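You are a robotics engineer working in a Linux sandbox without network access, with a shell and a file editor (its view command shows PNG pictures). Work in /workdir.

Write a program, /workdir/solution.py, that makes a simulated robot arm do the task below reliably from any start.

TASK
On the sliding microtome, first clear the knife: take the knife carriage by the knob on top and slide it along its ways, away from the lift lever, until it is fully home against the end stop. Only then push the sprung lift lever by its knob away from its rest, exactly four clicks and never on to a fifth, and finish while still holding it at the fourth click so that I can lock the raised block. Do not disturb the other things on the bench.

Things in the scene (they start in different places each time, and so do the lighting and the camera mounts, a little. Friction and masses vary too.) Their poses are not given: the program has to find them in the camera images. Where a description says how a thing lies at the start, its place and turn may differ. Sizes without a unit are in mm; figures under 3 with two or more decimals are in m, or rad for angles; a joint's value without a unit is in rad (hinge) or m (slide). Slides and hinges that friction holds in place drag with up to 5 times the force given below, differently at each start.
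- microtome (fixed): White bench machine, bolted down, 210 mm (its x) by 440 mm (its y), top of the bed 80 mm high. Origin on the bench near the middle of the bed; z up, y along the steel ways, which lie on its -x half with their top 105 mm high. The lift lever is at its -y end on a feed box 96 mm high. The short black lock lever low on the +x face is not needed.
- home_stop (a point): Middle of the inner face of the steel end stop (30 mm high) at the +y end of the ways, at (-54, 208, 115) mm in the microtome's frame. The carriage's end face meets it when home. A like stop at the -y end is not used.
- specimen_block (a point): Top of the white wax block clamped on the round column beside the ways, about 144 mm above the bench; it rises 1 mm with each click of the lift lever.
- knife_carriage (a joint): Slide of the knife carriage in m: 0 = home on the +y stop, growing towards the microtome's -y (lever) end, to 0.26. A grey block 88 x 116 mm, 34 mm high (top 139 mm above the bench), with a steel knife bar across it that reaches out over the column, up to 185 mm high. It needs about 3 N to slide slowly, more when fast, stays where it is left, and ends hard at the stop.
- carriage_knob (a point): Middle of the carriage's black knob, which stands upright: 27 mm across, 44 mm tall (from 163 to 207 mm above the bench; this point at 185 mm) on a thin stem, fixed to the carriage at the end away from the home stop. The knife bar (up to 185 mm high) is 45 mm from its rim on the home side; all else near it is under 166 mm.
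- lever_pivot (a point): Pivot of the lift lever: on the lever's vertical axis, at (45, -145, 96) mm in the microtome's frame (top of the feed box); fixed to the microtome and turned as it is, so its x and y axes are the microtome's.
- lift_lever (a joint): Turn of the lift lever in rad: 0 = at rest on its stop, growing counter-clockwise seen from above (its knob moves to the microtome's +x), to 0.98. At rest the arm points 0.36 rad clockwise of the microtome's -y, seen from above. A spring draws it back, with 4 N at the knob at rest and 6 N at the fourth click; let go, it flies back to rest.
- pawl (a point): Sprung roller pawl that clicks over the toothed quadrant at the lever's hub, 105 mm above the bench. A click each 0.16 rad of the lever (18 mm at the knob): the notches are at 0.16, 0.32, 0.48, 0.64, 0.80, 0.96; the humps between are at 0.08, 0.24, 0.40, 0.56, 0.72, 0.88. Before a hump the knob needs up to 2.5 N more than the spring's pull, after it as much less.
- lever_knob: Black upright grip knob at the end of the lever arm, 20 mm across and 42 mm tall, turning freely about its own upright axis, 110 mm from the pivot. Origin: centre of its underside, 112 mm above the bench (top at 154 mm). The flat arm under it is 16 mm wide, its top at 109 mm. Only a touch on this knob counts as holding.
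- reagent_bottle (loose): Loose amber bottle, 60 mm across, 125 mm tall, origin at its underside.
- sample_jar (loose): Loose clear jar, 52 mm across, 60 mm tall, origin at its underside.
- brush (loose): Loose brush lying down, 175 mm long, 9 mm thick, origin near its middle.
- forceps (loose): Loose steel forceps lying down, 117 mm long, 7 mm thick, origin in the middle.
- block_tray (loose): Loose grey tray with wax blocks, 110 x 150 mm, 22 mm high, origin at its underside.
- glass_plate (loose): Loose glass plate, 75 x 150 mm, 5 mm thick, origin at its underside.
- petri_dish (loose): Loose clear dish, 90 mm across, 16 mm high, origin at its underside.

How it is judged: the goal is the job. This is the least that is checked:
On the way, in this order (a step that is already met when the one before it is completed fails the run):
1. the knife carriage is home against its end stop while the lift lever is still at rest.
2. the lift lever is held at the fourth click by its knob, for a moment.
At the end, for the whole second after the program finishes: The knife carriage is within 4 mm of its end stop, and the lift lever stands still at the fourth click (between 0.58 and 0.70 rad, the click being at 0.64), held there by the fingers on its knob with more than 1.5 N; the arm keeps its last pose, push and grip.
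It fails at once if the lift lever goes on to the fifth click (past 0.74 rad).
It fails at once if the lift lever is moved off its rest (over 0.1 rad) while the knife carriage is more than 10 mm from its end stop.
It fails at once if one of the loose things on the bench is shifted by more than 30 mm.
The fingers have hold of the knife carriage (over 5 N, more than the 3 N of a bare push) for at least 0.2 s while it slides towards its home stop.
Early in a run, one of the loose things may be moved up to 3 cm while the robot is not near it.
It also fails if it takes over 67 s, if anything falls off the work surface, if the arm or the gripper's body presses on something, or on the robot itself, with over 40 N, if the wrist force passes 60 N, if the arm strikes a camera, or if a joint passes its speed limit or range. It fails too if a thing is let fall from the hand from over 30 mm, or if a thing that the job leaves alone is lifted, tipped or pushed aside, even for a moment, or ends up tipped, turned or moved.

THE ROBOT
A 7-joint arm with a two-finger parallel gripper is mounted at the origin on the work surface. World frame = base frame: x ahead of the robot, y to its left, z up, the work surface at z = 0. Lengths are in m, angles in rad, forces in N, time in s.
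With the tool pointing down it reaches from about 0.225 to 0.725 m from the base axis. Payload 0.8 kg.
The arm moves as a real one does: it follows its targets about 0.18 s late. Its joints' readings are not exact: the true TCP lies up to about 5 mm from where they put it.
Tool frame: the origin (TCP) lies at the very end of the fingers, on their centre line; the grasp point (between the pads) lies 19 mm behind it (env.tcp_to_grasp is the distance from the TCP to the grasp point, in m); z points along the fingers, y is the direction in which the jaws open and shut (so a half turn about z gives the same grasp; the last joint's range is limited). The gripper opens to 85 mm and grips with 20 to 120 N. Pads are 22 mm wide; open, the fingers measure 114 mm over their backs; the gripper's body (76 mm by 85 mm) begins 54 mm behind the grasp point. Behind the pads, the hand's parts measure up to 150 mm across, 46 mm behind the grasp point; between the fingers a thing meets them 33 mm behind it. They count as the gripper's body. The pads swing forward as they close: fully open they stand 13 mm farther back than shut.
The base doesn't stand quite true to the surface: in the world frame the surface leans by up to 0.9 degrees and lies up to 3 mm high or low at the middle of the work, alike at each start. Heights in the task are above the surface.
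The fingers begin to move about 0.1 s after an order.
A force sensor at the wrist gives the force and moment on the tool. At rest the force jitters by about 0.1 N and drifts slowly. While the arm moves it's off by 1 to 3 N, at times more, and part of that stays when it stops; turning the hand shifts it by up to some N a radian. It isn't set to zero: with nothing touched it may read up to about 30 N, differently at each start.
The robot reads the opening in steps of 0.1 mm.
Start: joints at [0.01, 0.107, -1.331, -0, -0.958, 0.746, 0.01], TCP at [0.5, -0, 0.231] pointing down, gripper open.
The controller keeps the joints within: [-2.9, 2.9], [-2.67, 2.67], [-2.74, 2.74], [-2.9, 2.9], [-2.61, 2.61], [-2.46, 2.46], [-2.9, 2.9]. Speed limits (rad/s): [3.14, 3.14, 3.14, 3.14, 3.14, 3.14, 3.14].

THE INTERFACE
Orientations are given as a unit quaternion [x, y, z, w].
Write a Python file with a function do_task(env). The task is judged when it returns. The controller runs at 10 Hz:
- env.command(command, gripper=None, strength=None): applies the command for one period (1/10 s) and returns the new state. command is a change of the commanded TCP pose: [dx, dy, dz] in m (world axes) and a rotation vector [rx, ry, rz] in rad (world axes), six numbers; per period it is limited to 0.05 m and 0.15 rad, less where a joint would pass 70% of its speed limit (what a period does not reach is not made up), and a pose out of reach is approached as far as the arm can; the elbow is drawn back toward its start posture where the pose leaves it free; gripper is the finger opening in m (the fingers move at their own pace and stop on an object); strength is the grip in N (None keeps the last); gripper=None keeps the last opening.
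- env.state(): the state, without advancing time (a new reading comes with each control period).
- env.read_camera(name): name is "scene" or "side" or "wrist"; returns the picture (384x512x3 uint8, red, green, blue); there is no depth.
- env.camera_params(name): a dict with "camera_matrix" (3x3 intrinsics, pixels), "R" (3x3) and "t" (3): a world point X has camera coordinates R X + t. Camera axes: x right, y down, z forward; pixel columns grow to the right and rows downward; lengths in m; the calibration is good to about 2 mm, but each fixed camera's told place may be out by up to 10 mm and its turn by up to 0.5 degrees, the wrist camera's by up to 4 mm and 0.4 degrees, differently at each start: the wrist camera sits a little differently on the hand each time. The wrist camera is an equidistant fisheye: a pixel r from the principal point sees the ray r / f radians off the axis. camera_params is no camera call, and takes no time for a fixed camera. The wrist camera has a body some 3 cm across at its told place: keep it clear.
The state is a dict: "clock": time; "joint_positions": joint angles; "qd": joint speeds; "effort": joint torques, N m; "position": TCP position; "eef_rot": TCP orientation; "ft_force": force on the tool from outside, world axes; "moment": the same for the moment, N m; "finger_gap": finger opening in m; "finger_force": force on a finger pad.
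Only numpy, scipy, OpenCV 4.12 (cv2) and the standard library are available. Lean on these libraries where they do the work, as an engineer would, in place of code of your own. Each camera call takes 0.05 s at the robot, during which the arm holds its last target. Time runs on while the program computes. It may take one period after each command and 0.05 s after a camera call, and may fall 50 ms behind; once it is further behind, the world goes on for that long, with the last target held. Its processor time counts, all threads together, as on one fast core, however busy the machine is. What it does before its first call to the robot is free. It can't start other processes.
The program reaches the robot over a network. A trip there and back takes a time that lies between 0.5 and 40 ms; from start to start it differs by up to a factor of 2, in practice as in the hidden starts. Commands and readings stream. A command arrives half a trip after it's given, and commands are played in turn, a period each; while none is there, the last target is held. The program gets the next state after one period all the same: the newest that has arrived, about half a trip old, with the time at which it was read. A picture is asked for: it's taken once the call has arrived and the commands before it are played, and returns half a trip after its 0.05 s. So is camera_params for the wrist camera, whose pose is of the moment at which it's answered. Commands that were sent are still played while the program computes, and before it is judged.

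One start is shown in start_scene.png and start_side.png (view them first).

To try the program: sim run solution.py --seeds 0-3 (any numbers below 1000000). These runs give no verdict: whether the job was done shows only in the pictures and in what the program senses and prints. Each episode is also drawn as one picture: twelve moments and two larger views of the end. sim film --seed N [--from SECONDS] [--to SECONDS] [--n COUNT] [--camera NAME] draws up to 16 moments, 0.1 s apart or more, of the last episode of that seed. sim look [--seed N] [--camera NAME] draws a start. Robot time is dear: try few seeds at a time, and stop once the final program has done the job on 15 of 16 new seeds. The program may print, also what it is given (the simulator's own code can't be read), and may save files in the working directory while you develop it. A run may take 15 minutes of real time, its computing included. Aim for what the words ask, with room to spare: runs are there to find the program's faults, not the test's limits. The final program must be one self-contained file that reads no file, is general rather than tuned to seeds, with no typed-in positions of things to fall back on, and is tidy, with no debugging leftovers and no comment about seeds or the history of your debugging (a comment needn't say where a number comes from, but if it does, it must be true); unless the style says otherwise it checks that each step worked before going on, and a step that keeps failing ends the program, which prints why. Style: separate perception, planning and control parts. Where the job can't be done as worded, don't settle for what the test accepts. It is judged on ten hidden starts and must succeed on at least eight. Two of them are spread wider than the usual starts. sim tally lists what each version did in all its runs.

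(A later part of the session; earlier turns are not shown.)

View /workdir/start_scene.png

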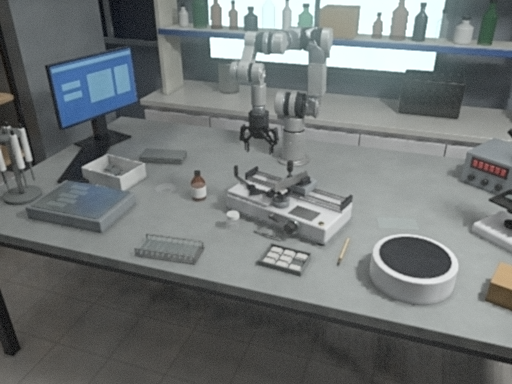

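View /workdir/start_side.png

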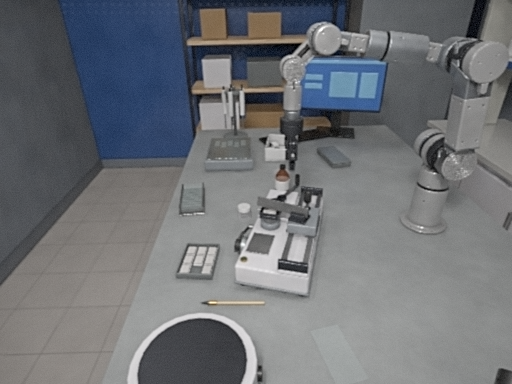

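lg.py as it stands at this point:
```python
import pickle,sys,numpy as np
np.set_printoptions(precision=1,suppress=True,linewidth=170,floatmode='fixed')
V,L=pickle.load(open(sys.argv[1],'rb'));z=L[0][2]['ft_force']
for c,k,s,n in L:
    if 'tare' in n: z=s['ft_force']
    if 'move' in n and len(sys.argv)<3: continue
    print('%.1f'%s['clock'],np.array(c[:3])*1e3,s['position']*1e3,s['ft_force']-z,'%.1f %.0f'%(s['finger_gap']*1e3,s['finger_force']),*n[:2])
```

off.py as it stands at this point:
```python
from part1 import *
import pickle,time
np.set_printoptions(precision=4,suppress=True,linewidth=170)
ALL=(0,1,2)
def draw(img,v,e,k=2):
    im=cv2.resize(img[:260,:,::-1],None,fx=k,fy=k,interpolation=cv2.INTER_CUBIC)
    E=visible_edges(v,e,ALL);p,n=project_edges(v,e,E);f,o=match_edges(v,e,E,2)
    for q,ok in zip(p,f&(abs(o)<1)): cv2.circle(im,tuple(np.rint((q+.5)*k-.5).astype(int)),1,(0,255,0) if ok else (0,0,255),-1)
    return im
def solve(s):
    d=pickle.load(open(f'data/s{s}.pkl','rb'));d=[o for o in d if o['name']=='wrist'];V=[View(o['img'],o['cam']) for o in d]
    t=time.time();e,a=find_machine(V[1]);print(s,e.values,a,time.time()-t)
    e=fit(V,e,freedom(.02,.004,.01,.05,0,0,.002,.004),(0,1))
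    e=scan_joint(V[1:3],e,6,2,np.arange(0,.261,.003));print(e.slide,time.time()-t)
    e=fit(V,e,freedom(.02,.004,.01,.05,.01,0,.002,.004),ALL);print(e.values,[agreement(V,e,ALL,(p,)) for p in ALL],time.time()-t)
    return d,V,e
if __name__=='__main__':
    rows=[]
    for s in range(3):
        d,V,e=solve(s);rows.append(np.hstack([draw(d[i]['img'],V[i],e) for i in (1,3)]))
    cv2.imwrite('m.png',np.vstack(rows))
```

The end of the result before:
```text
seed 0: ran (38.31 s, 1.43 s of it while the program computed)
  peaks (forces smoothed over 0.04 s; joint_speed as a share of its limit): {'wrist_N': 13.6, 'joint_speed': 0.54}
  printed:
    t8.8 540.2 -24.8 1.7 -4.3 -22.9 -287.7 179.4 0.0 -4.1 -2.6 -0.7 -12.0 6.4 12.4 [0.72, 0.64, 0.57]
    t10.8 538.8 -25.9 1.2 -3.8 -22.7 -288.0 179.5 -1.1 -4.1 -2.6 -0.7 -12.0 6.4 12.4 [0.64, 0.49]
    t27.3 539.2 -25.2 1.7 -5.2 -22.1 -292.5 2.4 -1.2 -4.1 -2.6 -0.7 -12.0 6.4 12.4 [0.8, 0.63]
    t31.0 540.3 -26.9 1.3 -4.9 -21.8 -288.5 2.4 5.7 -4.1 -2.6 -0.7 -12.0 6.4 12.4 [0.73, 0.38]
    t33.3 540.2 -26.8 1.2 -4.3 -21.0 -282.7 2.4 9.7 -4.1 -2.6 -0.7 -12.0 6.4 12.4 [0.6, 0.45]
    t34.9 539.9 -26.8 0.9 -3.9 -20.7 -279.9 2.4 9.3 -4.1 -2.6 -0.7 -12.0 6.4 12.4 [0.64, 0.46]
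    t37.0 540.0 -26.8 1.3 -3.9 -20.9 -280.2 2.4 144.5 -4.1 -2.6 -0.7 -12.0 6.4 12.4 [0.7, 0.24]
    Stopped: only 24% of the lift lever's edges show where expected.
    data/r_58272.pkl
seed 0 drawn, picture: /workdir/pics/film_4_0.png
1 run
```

```bash
cd /workdir; python3 lg.py data/r_58272.pkl; cat > sh.py <<'E'
from off import *
import sys
def draw(img,v,e,k=2):
    im=cv2.resize(img[:300,:,::-1],None,fx=k,fy=k,interpolation=cv2.INTER_CUBIC)
    E=visible_edges(v,e,ALL);p,n=project_edges(v,e,E);f,o=match_edges(v,e,E,2)
    for q,ok in zip(p,f&(abs(o)<1)): cv2.circle(im,tuple(np.rint((q+.5)*k-.5).astype(int)),1,(0,255,0) if ok else (0,0,255),-1)
    return im
V,L=pickle.load(open(sys.argv[1],'rb'));V=[o for o in V if 'est' in o]
if len(sys.argv)>2: V=[V[int(i)] for i in sys.argv[2:]]
I=[draw(o['img'],View(o['img'],o['cam']),Estimate(o['est'])) for o in V]
if len(I)%2:I.append(0*I[0])
cv2.imwrite('m.png',np.vstack([np.hstack(I[i:i+2]) for i in range(0,len(I),2)]))
E
python3 sh.py data/r_58272.pkl 0 1 2 3 4 6
```

View /workdir/m.png

```text
8.9 [0.0 0.0 0.0] [523.0 -61.7 312.7] [-1.2  0.0  0.2] 85.4 0 send_carriage_home do_task
13.3 [0.0 0.0 0.0] [459.8 -77.7 173.6] [0.0 0.0 0.0] 52.0 0 wait tare
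13.4 [0.0 0.0 0.0] [459.8 -77.7 173.5] [0.0 0.0 0.0] 52.0 0 wait tare
13.5 [0.0 0.0 0.0] [459.8 -77.7 173.5] [0.0 0.0 0.0] 52.0 0 wait tare
13.6 [0.0 0.0 0.0] [459.8 -77.7 173.5] [-0.1 -0.0  0.0] 52.0 0 grip send_carriage_home
13.7 [0.0 0.0 0.0] [459.8 -77.7 173.5] [ 0.1 -0.1 -0.1] 40.0 0 wait grip
13.8 [0.0 0.0 0.0] [459.9 -77.1 173.5] [0.4 1.2 0.3] 33.0 0 wait grip
13.9 [0.0 0.0 0.0] [459.9 -77.2 173.5] [0.2 1.2 0.3] 33.0 0 wait grip
14.0 [0.0 0.0 0.0] [459.9 -77.2 173.5] [-0.0  1.3  0.5] 33.0 0 grip send_carriage_home
14.1 [-0.0  0.0  0.0] [460.5 -75.2 174.0] [0.5 4.8 4.4] 26.3 24 comply grip
14.2 [0.0 0.1 0.1] [460.3 -75.9 174.1] [-0.0  3.8  3.5] 26.3 24 comply grip
14.3 [-0.0  0.1  0.1] [460.3 -75.9 174.0] [-0.2  4.1  3.7] 26.3 24 comply grip
14.4 [-0.0  0.1  0.1] [460.3 -75.9 174.0] [-0.0  4.9  3.5] 26.3 24 comply grip
14.5 [-0.0  0.1  0.1] [460.2 -76.1 174.1] [0.2 5.0 3.5] 26.3 24 comply grip
14.6 [0.0 0.1 0.1] [460.1 -76.6 174.1] [-0.1  4.7  4.2] 26.3 23 comply grip
14.7 [0.0 0.0 0.0] [460.0 -76.8 174.2] [-0.3  4.8  5.3] 25.8 44 grip send_carriage_home
14.8 [-0.0  0.1  0.1] [460.0 -76.9 174.2] [-0.2  5.1  4.7] 25.8 44 comply grip
14.9 [-0.0  0.1  0.1] [460.0 -77.0 174.1] [-0.3  4.9  4.3] 25.8 44 comply grip
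15.0 [-0.0  0.1  0.1] [459.9 -77.1 174.1] [-0.3  4.9  4.6] 25.8 44 comply grip
15.1 [-0.0  0.1  0.1] [459.9 -77.1 174.2] [-0.3  5.0  4.8] 25.8 44 comply grip
15.2 [0.1 0.3 0.1] [459.9 -77.1 174.1] [-0.4  5.0  5.2] 25.8 44 comply advance
15.3 [0.2 0.8 0.1] [459.9 -77.1 174.2] [-0.3  4.9  5.1] 25.8 44 comply advance
15.4 [0.4 1.4 0.1] [459.9 -77.1 174.1] [-0.4  4.3  5.0] 25.8 44 comply advance
15.5 [0.5 1.9 0.1] [459.9 -77.1 174.2] [-0.7  3.0  4.9] 25.8 44 comply advance
15.6 [0.7 2.5 0.1] [459.9 -77.1 174.2] [-1.1  0.7  5.7] 25.8 43 comply advance
15.7 [0.9 3.0 0.1] [459.9 -77.1 174.2] [-1.3 -2.0  6.6] 25.8 43 comply advance
15.8 [1.0 3.5 0.1] [460.0 -76.9 174.2] [-1.9 -4.7  7.3] 25.8 43 comply advance
15.9 [1.2 3.9 0.1] [460.9 -74.0 174.2] [-1.8 -3.9  6.8] 25.8 43 comply advance
16.0 [1.3 4.4 0.1] [461.9 -70.6 174.1] [-1.9 -4.3  6.4] 25.8 43 comply advance
16.1 [1.4 4.8 0.1] [463.1 -66.6 174.1] [-1.5 -5.0  6.4] 25.8 43 comply advance
16.2 [1.5 5.2 0.1] [464.5 -62.3 174.1] [-1.9 -5.1  5.9] 25.8 43 comply advance
16.3 [1.6 5.5 0.1] [465.9 -57.5 174.1] [-1.5 -5.3  5.7] 25.8 43 comply advance
16.4 [1.7 5.8 0.1] [467.5 -52.4 174.0] [-1.8 -5.8  5.3] 25.8 43 comply advance
16.5 [1.8 6.1 0.1] [469.2 -46.9 174.0] [-1.7 -5.1  5.3] 25.8 43 comply advance
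16.6 [1.9 6.3 0.1] [470.9 -41.1 173.9] [-1.8 -4.9  4.8] 25.8 43 comply advance
16.7 [1.9 6.5 0.1] [472.8 -35.1 173.9] [-1.6 -4.8  5.0] 25.8 43 comply advance
16.8 [2.0 6.6 0.1] [474.7 -28.8 173.9] [-1.7 -5.2  4.2] 25.8 43 comply advance
16.9 [2.0 6.7 0.1] [476.6 -22.4 173.8] [-0.8 -5.6  4.3] 25.8 43 comply advance
17.0 [2.0 6.7 0.1] [478.6 -15.9 173.8] [-1.7 -5.7  3.9] 25.8 43 comply advance
17.1 [2.0 6.8 0.1] [480.6  -9.2 173.7] [-1.1 -5.9  3.8] 25.8 43 comply advance
17.2 [2.0 6.7 0.1] [482.7  -2.5 173.7] [-1.2 -5.0  3.8] 25.8 43 comply advance
17.3 [2.0 6.6 0.1] [484.7   4.2 173.6] [-1.1 -5.6  3.4] 25.8 43 comply advance
17.4 [1.9 6.5 0.1] [486.7  10.8 173.6] [-0.9 -5.6  2.6] 25.8 43 comply advance
17.5 [1.9 6.3 0.1] [488.7  17.4 173.6] [-0.8 -5.6  2.3] 25.8 43 comply advance
17.6 [1.8 6.1 0.1] [490.7  23.8 173.5] [-1.2 -3.8  1.4] 25.8 43 comply advance
17.7 [1.7 5.8 0.0] [492.6  30.0 173.5] [-1.6 -4.8  2.5] 25.8 43 comply advance
17.8 [1.6 5.5 0.1] [494.4  35.9 173.4] [-1.3 -5.0  2.0] 25.8 43 comply advance
17.9 [1.5 5.2 0.0] [496.1  41.7 173.4] [-0.6 -4.7  2.2] 25.8 43 comply advance
18.0 [1.4 4.8 0.0] [497.8  47.1 173.3] [-0.8 -4.4  3.0] 25.8 43 comply advance
18.1 [1.3 4.4 0.1] [499.3  52.2 173.3] [-0.9 -4.3  2.4] 25.8 43 comply advance
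18.2 [1.2 3.9 0.0] [500.8  56.9 173.3] [-0.8 -5.2  1.5] 25.8 43 comply advance
18.3 [1.0 3.5 0.0] [502.1  61.3 173.2] [-0.6 -5.5  0.7] 25.8 43 comply advance
18.4 [0.9 3.0 0.0] [503.4  65.6 173.2] [-0.3 -5.6  0.8] 25.8 43 comply advance
18.5 [0.7 2.5 0.0] [504.7  69.8 173.2] [ 0.6 -5.0 -1.3] 25.8 42 comply advance
18.6 [ 0.6  1.9 -0.0] [505.7  73.1 173.2] [ 0.5 -5.0 -1.6] 25.8 42 comply advance
18.7 [ 0.4  1.4 -0.0] [506.5  75.9 173.1] [ 0.8 -5.1 -2.7] 25.8 42 comply advance
18.8 [ 0.3  0.8 -0.0] [507.1  77.7 173.1] [ 0.7 -5.2 -2.1] 25.8 42 comply advance
18.9 [ 0.1  0.3 -0.0] [507.5  79.1 173.1] [ 0.9 -4.9 -2.3] 25.8 42 comply advance
19.0 [ 0.1  0.4 -0.0] [507.8  80.0 173.1] [ 1.3 -5.3 -2.7] 25.8 42 comply advance
19.1 [ 0.2  0.4 -0.0] [508.0  80.6 173.1] [ 1.1 -5.4 -2.7] 25.8 42 comply advance
19.2 [ 0.1  0.4 -0.0] [508.1  81.0 173.1] [ 1.2 -5.2 -2.4] 25.8 42 comply advance
19.3 [ 0.1  0.4 -0.0] [508.2  81.4 173.1] [ 0.9 -5.0 -2.4] 25.8 42 comply advance
19.4 [ 0.1  0.4 -0.0] [508.4  81.8 173.1] [ 0.7 -5.2 -2.6] 25.8 42 comply advance
19.5 [ 0.1  0.4 -0.0] [508.5  82.2 173.1] [ 0.7 -5.3 -2.6] 25.8 42 comply advance
19.6 [ 0.1  0.4 -0.0] [508.7  82.8 173.1] [ 1.3 -5.0 -2.5] 25.8 42 comply advance
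19.7 [ 0.2  0.4 -0.0] [508.8  83.2 173.1] [ 1.0 -4.6 -2.4] 25.8 42 comply advance
19.8 [ 0.1  0.4 -0.0] [508.9  83.6 173.1] [ 1.0 -4.9 -2.0] 25.8 42 comply advance
19.9 [ 0.1  0.4 -0.0] [509.0  84.0 173.1] [ 0.7 -5.2 -2.3] 25.8 42 comply advance
20.0 [ 0.1  0.4 -0.0] [509.2  84.5 173.1] [ 1.0 -5.2 -2.3] 25.8 42 comply advance
20.1 [ 0.1  0.4 -0.0] [509.3  85.0 173.1] [ 1.1 -4.8 -2.5] 25.8 42 comply advance
20.2 [ 0.1  0.4 -0.0] [509.4  85.4 173.1] [ 1.0 -4.9 -2.2] 25.8 42 comply advance
20.3 [ 0.1  0.4 -0.0] [509.6  85.8 173.1] [ 0.9 -5.0 -2.3] 25.8 42 comply advance
20.4 [ 0.1  0.4 -0.0] [509.7  86.3 173.1] [ 0.8 -5.5 -2.4] 25.8 42 comply advance
20.5 [ 0.1  0.4 -0.0] [509.9  86.8 173.1] [ 1.1 -5.2 -2.7] 25.8 42 comply advance
20.6 [ 0.1  0.4 -0.0] [510.0  87.2 173.1] [ 1.2 -5.2 -2.6] 25.8 42 comply advance
20.7 [ 0.2  0.4 -0.0] [510.1  87.6 173.1] [ 1.3 -5.0 -2.7] 25.8 42 comply advance
20.8 [ 0.2  0.4 -0.0] [510.3  88.1 173.1] [ 0.9 -5.0 -2.7] 25.8 42 comply advance
20.9 [ 0.1  0.4 -0.0] [510.4  88.6 173.1] [ 1.0 -5.1 -2.5] 25.8 42 comply advance
21.0 [ 0.1  0.4 -0.0] [510.5  89.0 173.0] [ 0.9 -5.2 -2.7] 25.8 42 comply advance
21.1 [ 0.1  0.4 -0.0] [510.6  89.4 173.0] [ 0.9 -5.3 -2.6] 25.8 42 comply advance
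21.2 [ 0.1  0.4 -0.0] [510.8  90.0 173.0] [ 1.0 -5.0 -2.5] 25.8 42 comply advance
21.3 [ 0.1  0.4 -0.0] [510.9  90.4 173.0] [ 1.0 -4.9 -2.3] 25.8 42 comply advance
21.4 [ 0.1  0.4 -0.0] [511.1  90.7 173.0] [ 0.6 -4.8 -2.1] 25.8 42 comply advance
21.5 [ 0.1  0.4 -0.0] [511.2  91.3 173.0] [ 0.8 -4.9 -2.8] 25.8 42 comply advance
21.6 [ 0.1  0.4 -0.0] [511.4  91.7 173.0] [ 1.0 -4.6 -3.0] 25.8 42 comply advance
21.7 [ 0.1  0.4 -0.0] [511.5  92.1 173.0] [ 0.9 -4.6 -3.0] 25.8 43 comply advance
21.8 [ 0.1  0.4 -0.0] [511.6  92.6 173.0] [ 1.1 -4.5 -2.8] 25.8 42 comply advance
21.9 [ 0.1  0.4 -0.0] [511.8  93.1 173.0] [ 1.1 -4.8 -2.5] 25.8 43 comply advance
22.0 [ 0.1  0.4 -0.0] [511.9  93.4 173.0] [ 0.7 -4.7 -2.5] 25.8 43 comply advance
22.1 [ 0.1  0.4 -0.0] [512.0  93.9 173.0] [ 1.0 -5.1 -2.6] 25.8 42 comply advance
22.2 [ 0.1  0.4 -0.0] [512.2  94.5 173.0] [ 0.9 -4.8 -3.1] 25.8 43 comply advance
22.3 [ 0.1  0.4 -0.0] [512.3  94.9 173.0] [ 0.8 -4.8 -2.8] 25.8 43 comply advance
22.4 [ 0.1  0.4 -0.0] [512.4  95.3 173.0] [ 0.8 -4.5 -2.8] 25.8 43 comply advance
22.5 [ 0.1  0.4 -0.0] [512.6  95.8 173.0] [ 0.8 -4.8 -3.1] 25.8 43 comply advance
22.6 [ 0.1  0.4 -0.0] [512.7  96.3 173.0] [ 1.0 -5.0 -2.9] 25.8 43 comply advance
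22.7 [ 0.1  0.4 -0.0] [512.8  96.4 173.0] [ 0.7 -5.7 -2.9] 25.8 43 comply advance
22.8 [ 0.1  0.4 -0.0] [512.8  96.4 173.0] [ 0.6 -6.3 -2.6] 25.8 43 comply advance
22.9 [ 0.1  0.4 -0.0] [512.8  96.4 173.0] [ 0.7 -6.7 -2.4] 25.8 43 comply advance
23.0 [ 0.1  0.4 -0.0] [512.8  96.4 173.0] [ 0.2 -7.6 -2.2] 25.8 43 comply advance
23.1 [ 0.1  0.4 -0.0] [512.8  96.4 173.0] [-0.0 -8.3 -1.8] 25.8 43 comply advance
23.2 [ 0.1  0.4 -0.0] [512.8  96.4 173.0] [-0.1 -8.9 -1.7] 25.8 43 comply advance
23.3 [ 0.1  0.4 -0.0] [512.7  96.4 173.0] [-0.3 -9.5 -1.5] 25.8 43 comply advance
23.4 [ 0.1  0.4 -0.0] [512.7  96.4 173.0] [-0.4 -9.9 -1.2] 25.8 43 comply advance
23.5 [ 0.1  0.4 -0.0] [512.7  96.5 173.0] [ -0.8 -10.5  -1.1] 25.8 43 comply advance
23.6 [ 0.1  0.4 -0.0] [512.8  96.5 173.0] [ -0.8 -10.9  -0.9] 25.8 43 comply advance
23.7 [ 0.1  0.4 -0.0] [512.7  96.4 173.0] [ -1.3 -11.5  -0.8] 25.8 43 comply advance
23.8 [ 0.1  0.4 -0.0] [512.7  96.4 173.0] [ -1.4 -11.9  -0.5] 25.8 43 comply advance
23.9 [ 0.1  0.4 -0.0] [512.7  96.4 173.0] [ -1.6 -12.4  -0.5] 25.8 43 comply advance
24.0 [ 0.1  0.4 -0.0] [512.7  96.4 173.0] [ -1.7 -12.9  -0.4] 25.8 43 comply advance
24.1 [0.0 0.0 0.0] [512.7  96.4 173.0] [ -1.9 -13.3  -0.3] 25.8 43 wait slide_to_stop
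24.2 [0.0 0.0 0.0] [512.7  96.4 173.0] [ -1.9 -13.5  -0.2] 25.8 43 wait slide_to_stop
24.3 [-0.0 -0.2 -0.0] [512.7  96.4 173.1] [ -1.9 -13.6  -0.1] 25.8 43 comply slide_to_stop
24.4 [-0.0 -0.2 -0.0] [512.7  96.4 173.0] [ -1.9 -13.6  -0.2] 25.8 43 comply slide_to_stop
24.5 [-0.0 -0.2 -0.0] [512.7  96.4 173.0] [ -1.9 -13.6  -0.2] 25.8 43 comply slide_to_stop
24.6 [-0.0 -0.2 -0.0] [512.7  96.4 173.0] [ -1.9 -13.6  -0.2] 25.8 43 comply slide_to_stop
24.7 [-0.0 -0.2 -0.0] [512.7  96.4 173.0] [ -1.9 -13.6  -0.2] 25.8 43 comply slide_to_stop
24.8 [-0.0 -0.2 -0.0] [512.7  96.4 173.0] [ -2.0 -13.6  -0.2] 25.8 43 comply slide_to_stop
24.9 [-0.0 -0.2 -0.0] [512.7  96.4 173.0] [ -1.9 -13.6  -0.2] 25.8 43 comply slide_to_stop
25.0 [-0.0 -0.2 -0.0] [512.7  96.4 173.0] [ -2.0 -13.2  -0.0] 25.8 43 comply slide_to_stop
25.1 [-0.0 -0.2 -0.0] [512.7  96.4 173.0] [ -2.0 -12.9  -0.1] 25.8 43 comply slide_to_stop
25.2 [-0.0 -0.2 -0.0] [512.7  96.4 173.0] [ -2.1 -12.6  -0.2] 25.8 43 comply slide_to_stop
25.3 [0.0 0.0 0.0] [512.7  96.4 173.0] [ -2.2 -12.4  -0.2] 25.8 43 open let_go
25.4 [0.0 0.0 0.0] [513.9 101.5 172.5] [ 0.9 -2.9 -1.4] 37.8 1 open let_go
25.5 [0.0 0.0 0.0] [515.0 105.0 174.1] [0.3 0.6 0.4] 51.5 0 open let_go
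25.6 [0.0 0.0 2.5] [514.3 104.7 173.2] [-0.1 -0.3 -0.7] 52.0 0 let_go send_carriage_home
25.7 [0.0 0.0 7.1] [515.0 104.9 174.7] [-0.5  0.1 -0.2] 52.0 0 let_go send_carriage_home
25.8 [ 0.0  0.0 10.7] [515.1 105.0 179.2] [0.0 0.6 0.2] 52.0 0 let_go send_carriage_home
25.9 [ 0.0  0.0 12.6] [515.2 104.9 187.6] [ 0.5 -0.2 -0.7] 52.0 0 let_go send_carriage_home
26.0 [ 0.0  0.0 12.6] [515.4 104.8 198.7] [-0.2  0.2  0.2] 52.0 0 let_go send_carriage_home
26.1 [ 0.0  0.0 10.7] [515.7 104.4 211.0] [-0.4 -0.5  0.6] 52.0 0 let_go send_carriage_home
26.2 [0.0 0.0 7.1] [515.8 104.4 222.5] [ 0.2  0.1 -1.0] 52.0 0 let_go send_carriage_home
26.3 [0.0 0.0 2.5] [515.8 104.2 231.7] [-0.1  0.4 -0.4] 52.0 0 let_go send_carriage_home
26.4 [0.0 0.0 0.0] [515.7 104.0 237.3] [ 0.1 -0.6  0.2] 52.0 0 wait let_go
26.5 [0.0 0.0 0.0] [515.3 103.8 239.3] [ 0.3 -0.1 -0.1] 52.0 0 wait let_go
26.6 [0.0 0.0 0.0] [515.1 103.7 239.9] [-0.0 -0.1 -0.3] 52.0 0 wait let_go
27.4 [0.0 0.0 0.0] [490.1 100.4 240.3] [ 0.5  0.3 -0.1] 52.0 0 take_lever do_task
33.0 [0.0 0.0 0.0] [ 472.9 -265.6  122.5] [0.0 0.0 0.0] 45.0 0 wait tare
33.1 [0.0 0.0 0.0] [ 472.9 -265.6  122.4] [0.0 0.0 0.0] 45.0 0 wait tare
33.2 [0.0 0.0 0.0] [ 473.0 -265.5  122.4] [0.0 0.0 0.0] 45.0 0 wait tare
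33.4 [0.0 0.0 0.0] [ 473.0 -265.4  122.3] [-0.0  0.1 -0.1] 45.0 0 grip take_lever
33.5 [0.0 0.0 0.0] [ 473.0 -265.4  122.3] [ 0.0  0.1 -0.2] 33.0 0 wait grip
33.6 [0.0 0.0 0.0] [ 473.0 -265.4  122.3] [ 0.0  0.1 -0.3] 26.1 0 wait grip
33.7 [0.0 0.0 0.0] [ 473.0 -265.4  122.4] [ 0.1  0.1 -0.2] 25.9 0 wait grip
33.8 [0.0 0.0 0.0] [ 473.0 -265.4  122.3] [ 0.0  0.1 -0.3] 25.9 0 grip take_lever
33.9 [ 0.0  0.0 -0.0] [ 473.5 -265.6  122.5] [ 1.0 -0.7 -0.6] 19.3 25 comply grip
34.0 [ 0.0 -0.0 -0.0] [ 473.5 -265.6  122.5] [ 0.6 -0.4 -0.3] 19.3 25 comply grip
34.1 [ 0.0 -0.0 -0.0] [ 473.4 -265.6  122.5] [ 0.7 -0.1  0.2] 19.3 25 comply grip
34.2 [ 0.0 -0.0  0.0] [ 473.4 -265.6  122.5] [ 0.7 -0.1  0.2] 19.3 25 comply grip
34.3 [ 0.0 -0.0  0.0] [ 473.4 -265.6  122.5] [ 0.8 -0.3  0.2] 19.3 25 comply grip
34.4 [ 0.0 -0.0  0.0] [ 473.5 -265.6  122.5] [ 0.8 -0.3  0.1] 19.3 25 comply grip
34.5 [0.0 0.0 0.0] [ 473.5 -265.6  122.6] [ 0.7 -0.2  0.6] 18.8 46 grip take_lever
34.6 [ 0.0 -0.0  0.0] [ 473.4 -265.6  122.6] [ 0.6 -0.4  1.1] 18.8 46 comply grip
34.7 [ 0.0 -0.0  0.0] [ 473.4 -265.6  122.5] [ 0.6 -0.1  1.3] 18.8 46 comply grip
34.8 [ 0.0 -0.0  0.0] [ 473.5 -265.6  122.5] [ 0.7 -0.0  1.5] 18.8 46 comply grip
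34.9 [ 0.0 -0.0  0.0] [ 473.5 -265.6  122.5] [ 0.7 -0.0  1.8] 18.8 46 comply grip
35.0 [ 0.1 -0.1  0.0] [ 473.4 -265.6  122.5] [ 0.8 -0.1  1.8] 18.8 46 comply swing_lever
35.1 [ 0.4 -0.3  0.0] [ 473.4 -265.6  122.5] [ 0.8 -0.2  2.3] 18.8 46 comply swing_lever
35.2 [ 0.6 -0.4  0.0] [ 473.4 -265.6  122.4] [ 0.6 -0.2  3.9] 18.8 46 comply swing_lever
35.3 [ 0.8 -0.6  0.1] [ 473.5 -265.6  122.4] [0.3 0.1 4.6] 18.8 46 comply swing_lever
35.4 [ 1.0 -0.7  0.1] [ 473.5 -265.6  122.4] [-0.7  0.3  4.6] 18.8 46 comply swing_lever
35.5 [ 1.2 -0.8  0.1] [ 473.5 -265.6  122.4] [-1.5  0.7  5.4] 18.8 46 comply swing_lever
35.6 [ 1.3 -0.8  0.1] [ 473.5 -265.6  122.4] [-2.3  1.5  5.9] 18.8 46 comply swing_lever
35.7 [ 1.4 -0.9  0.1] [ 473.6 -265.7  122.4] [-3.9  2.2  6.6] 18.8 46 comply swing_lever
35.8 [ 1.4 -0.8  0.1] [ 473.7 -265.8  122.4] [-5.4  3.1  7.4] 18.8 46 comply swing_lever
35.9 [ 1.3 -0.8  0.1] [ 473.9 -265.9  122.4] [-6.5  3.5  8.4] 18.8 47 comply swing_lever
36.0 [ 1.2 -0.7  0.2] [ 475.6 -267.1  122.4] [-5.6  2.9  7.8] 18.8 46 comply swing_lever
36.1 [ 1.1 -0.6  0.1] [ 477.1 -268.2  122.4] [-5.8  2.6  6.8] 18.8 46 comply swing_lever
36.2 [ 0.9 -0.5  0.1] [ 478.6 -269.2  122.4] [-5.2  1.9  5.9] 18.8 46 comply swing_lever
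36.3 [ 0.7 -0.4  0.1] [ 479.9 -270.0  122.4] [-5.0  1.3  5.6] 18.8 46 comply swing_lever
36.4 [ 0.4 -0.2  0.1] [ 480.9 -270.7  122.5] [-5.0  1.3  5.2] 18.8 46 comply swing_lever
36.5 [ 0.1 -0.1  0.1] [ 481.7 -271.2  122.5] [-4.2  1.1  5.1] 18.8 46 comply swing_lever
36.6 [0.0 0.0 0.0] [ 482.2 -271.5  122.5] [-4.4  1.1  4.7] 18.8 46 wait swing_lever
36.7 [0.0 0.0 0.0] [ 482.3 -271.6  122.5] [-4.5  1.2  4.6] 18.8 46 wait swing_lever
36.8 [0.0 0.0 0.0] [ 482.4 -271.6  122.5] [-4.4  1.0  4.7] 18.8 46 wait swing_lever
36.9 [0.0 0.0 0.0] [ 482.4 -271.7  122.5] [-4.2  1.2  4.7] 18.8 46 wait swing_lever
```

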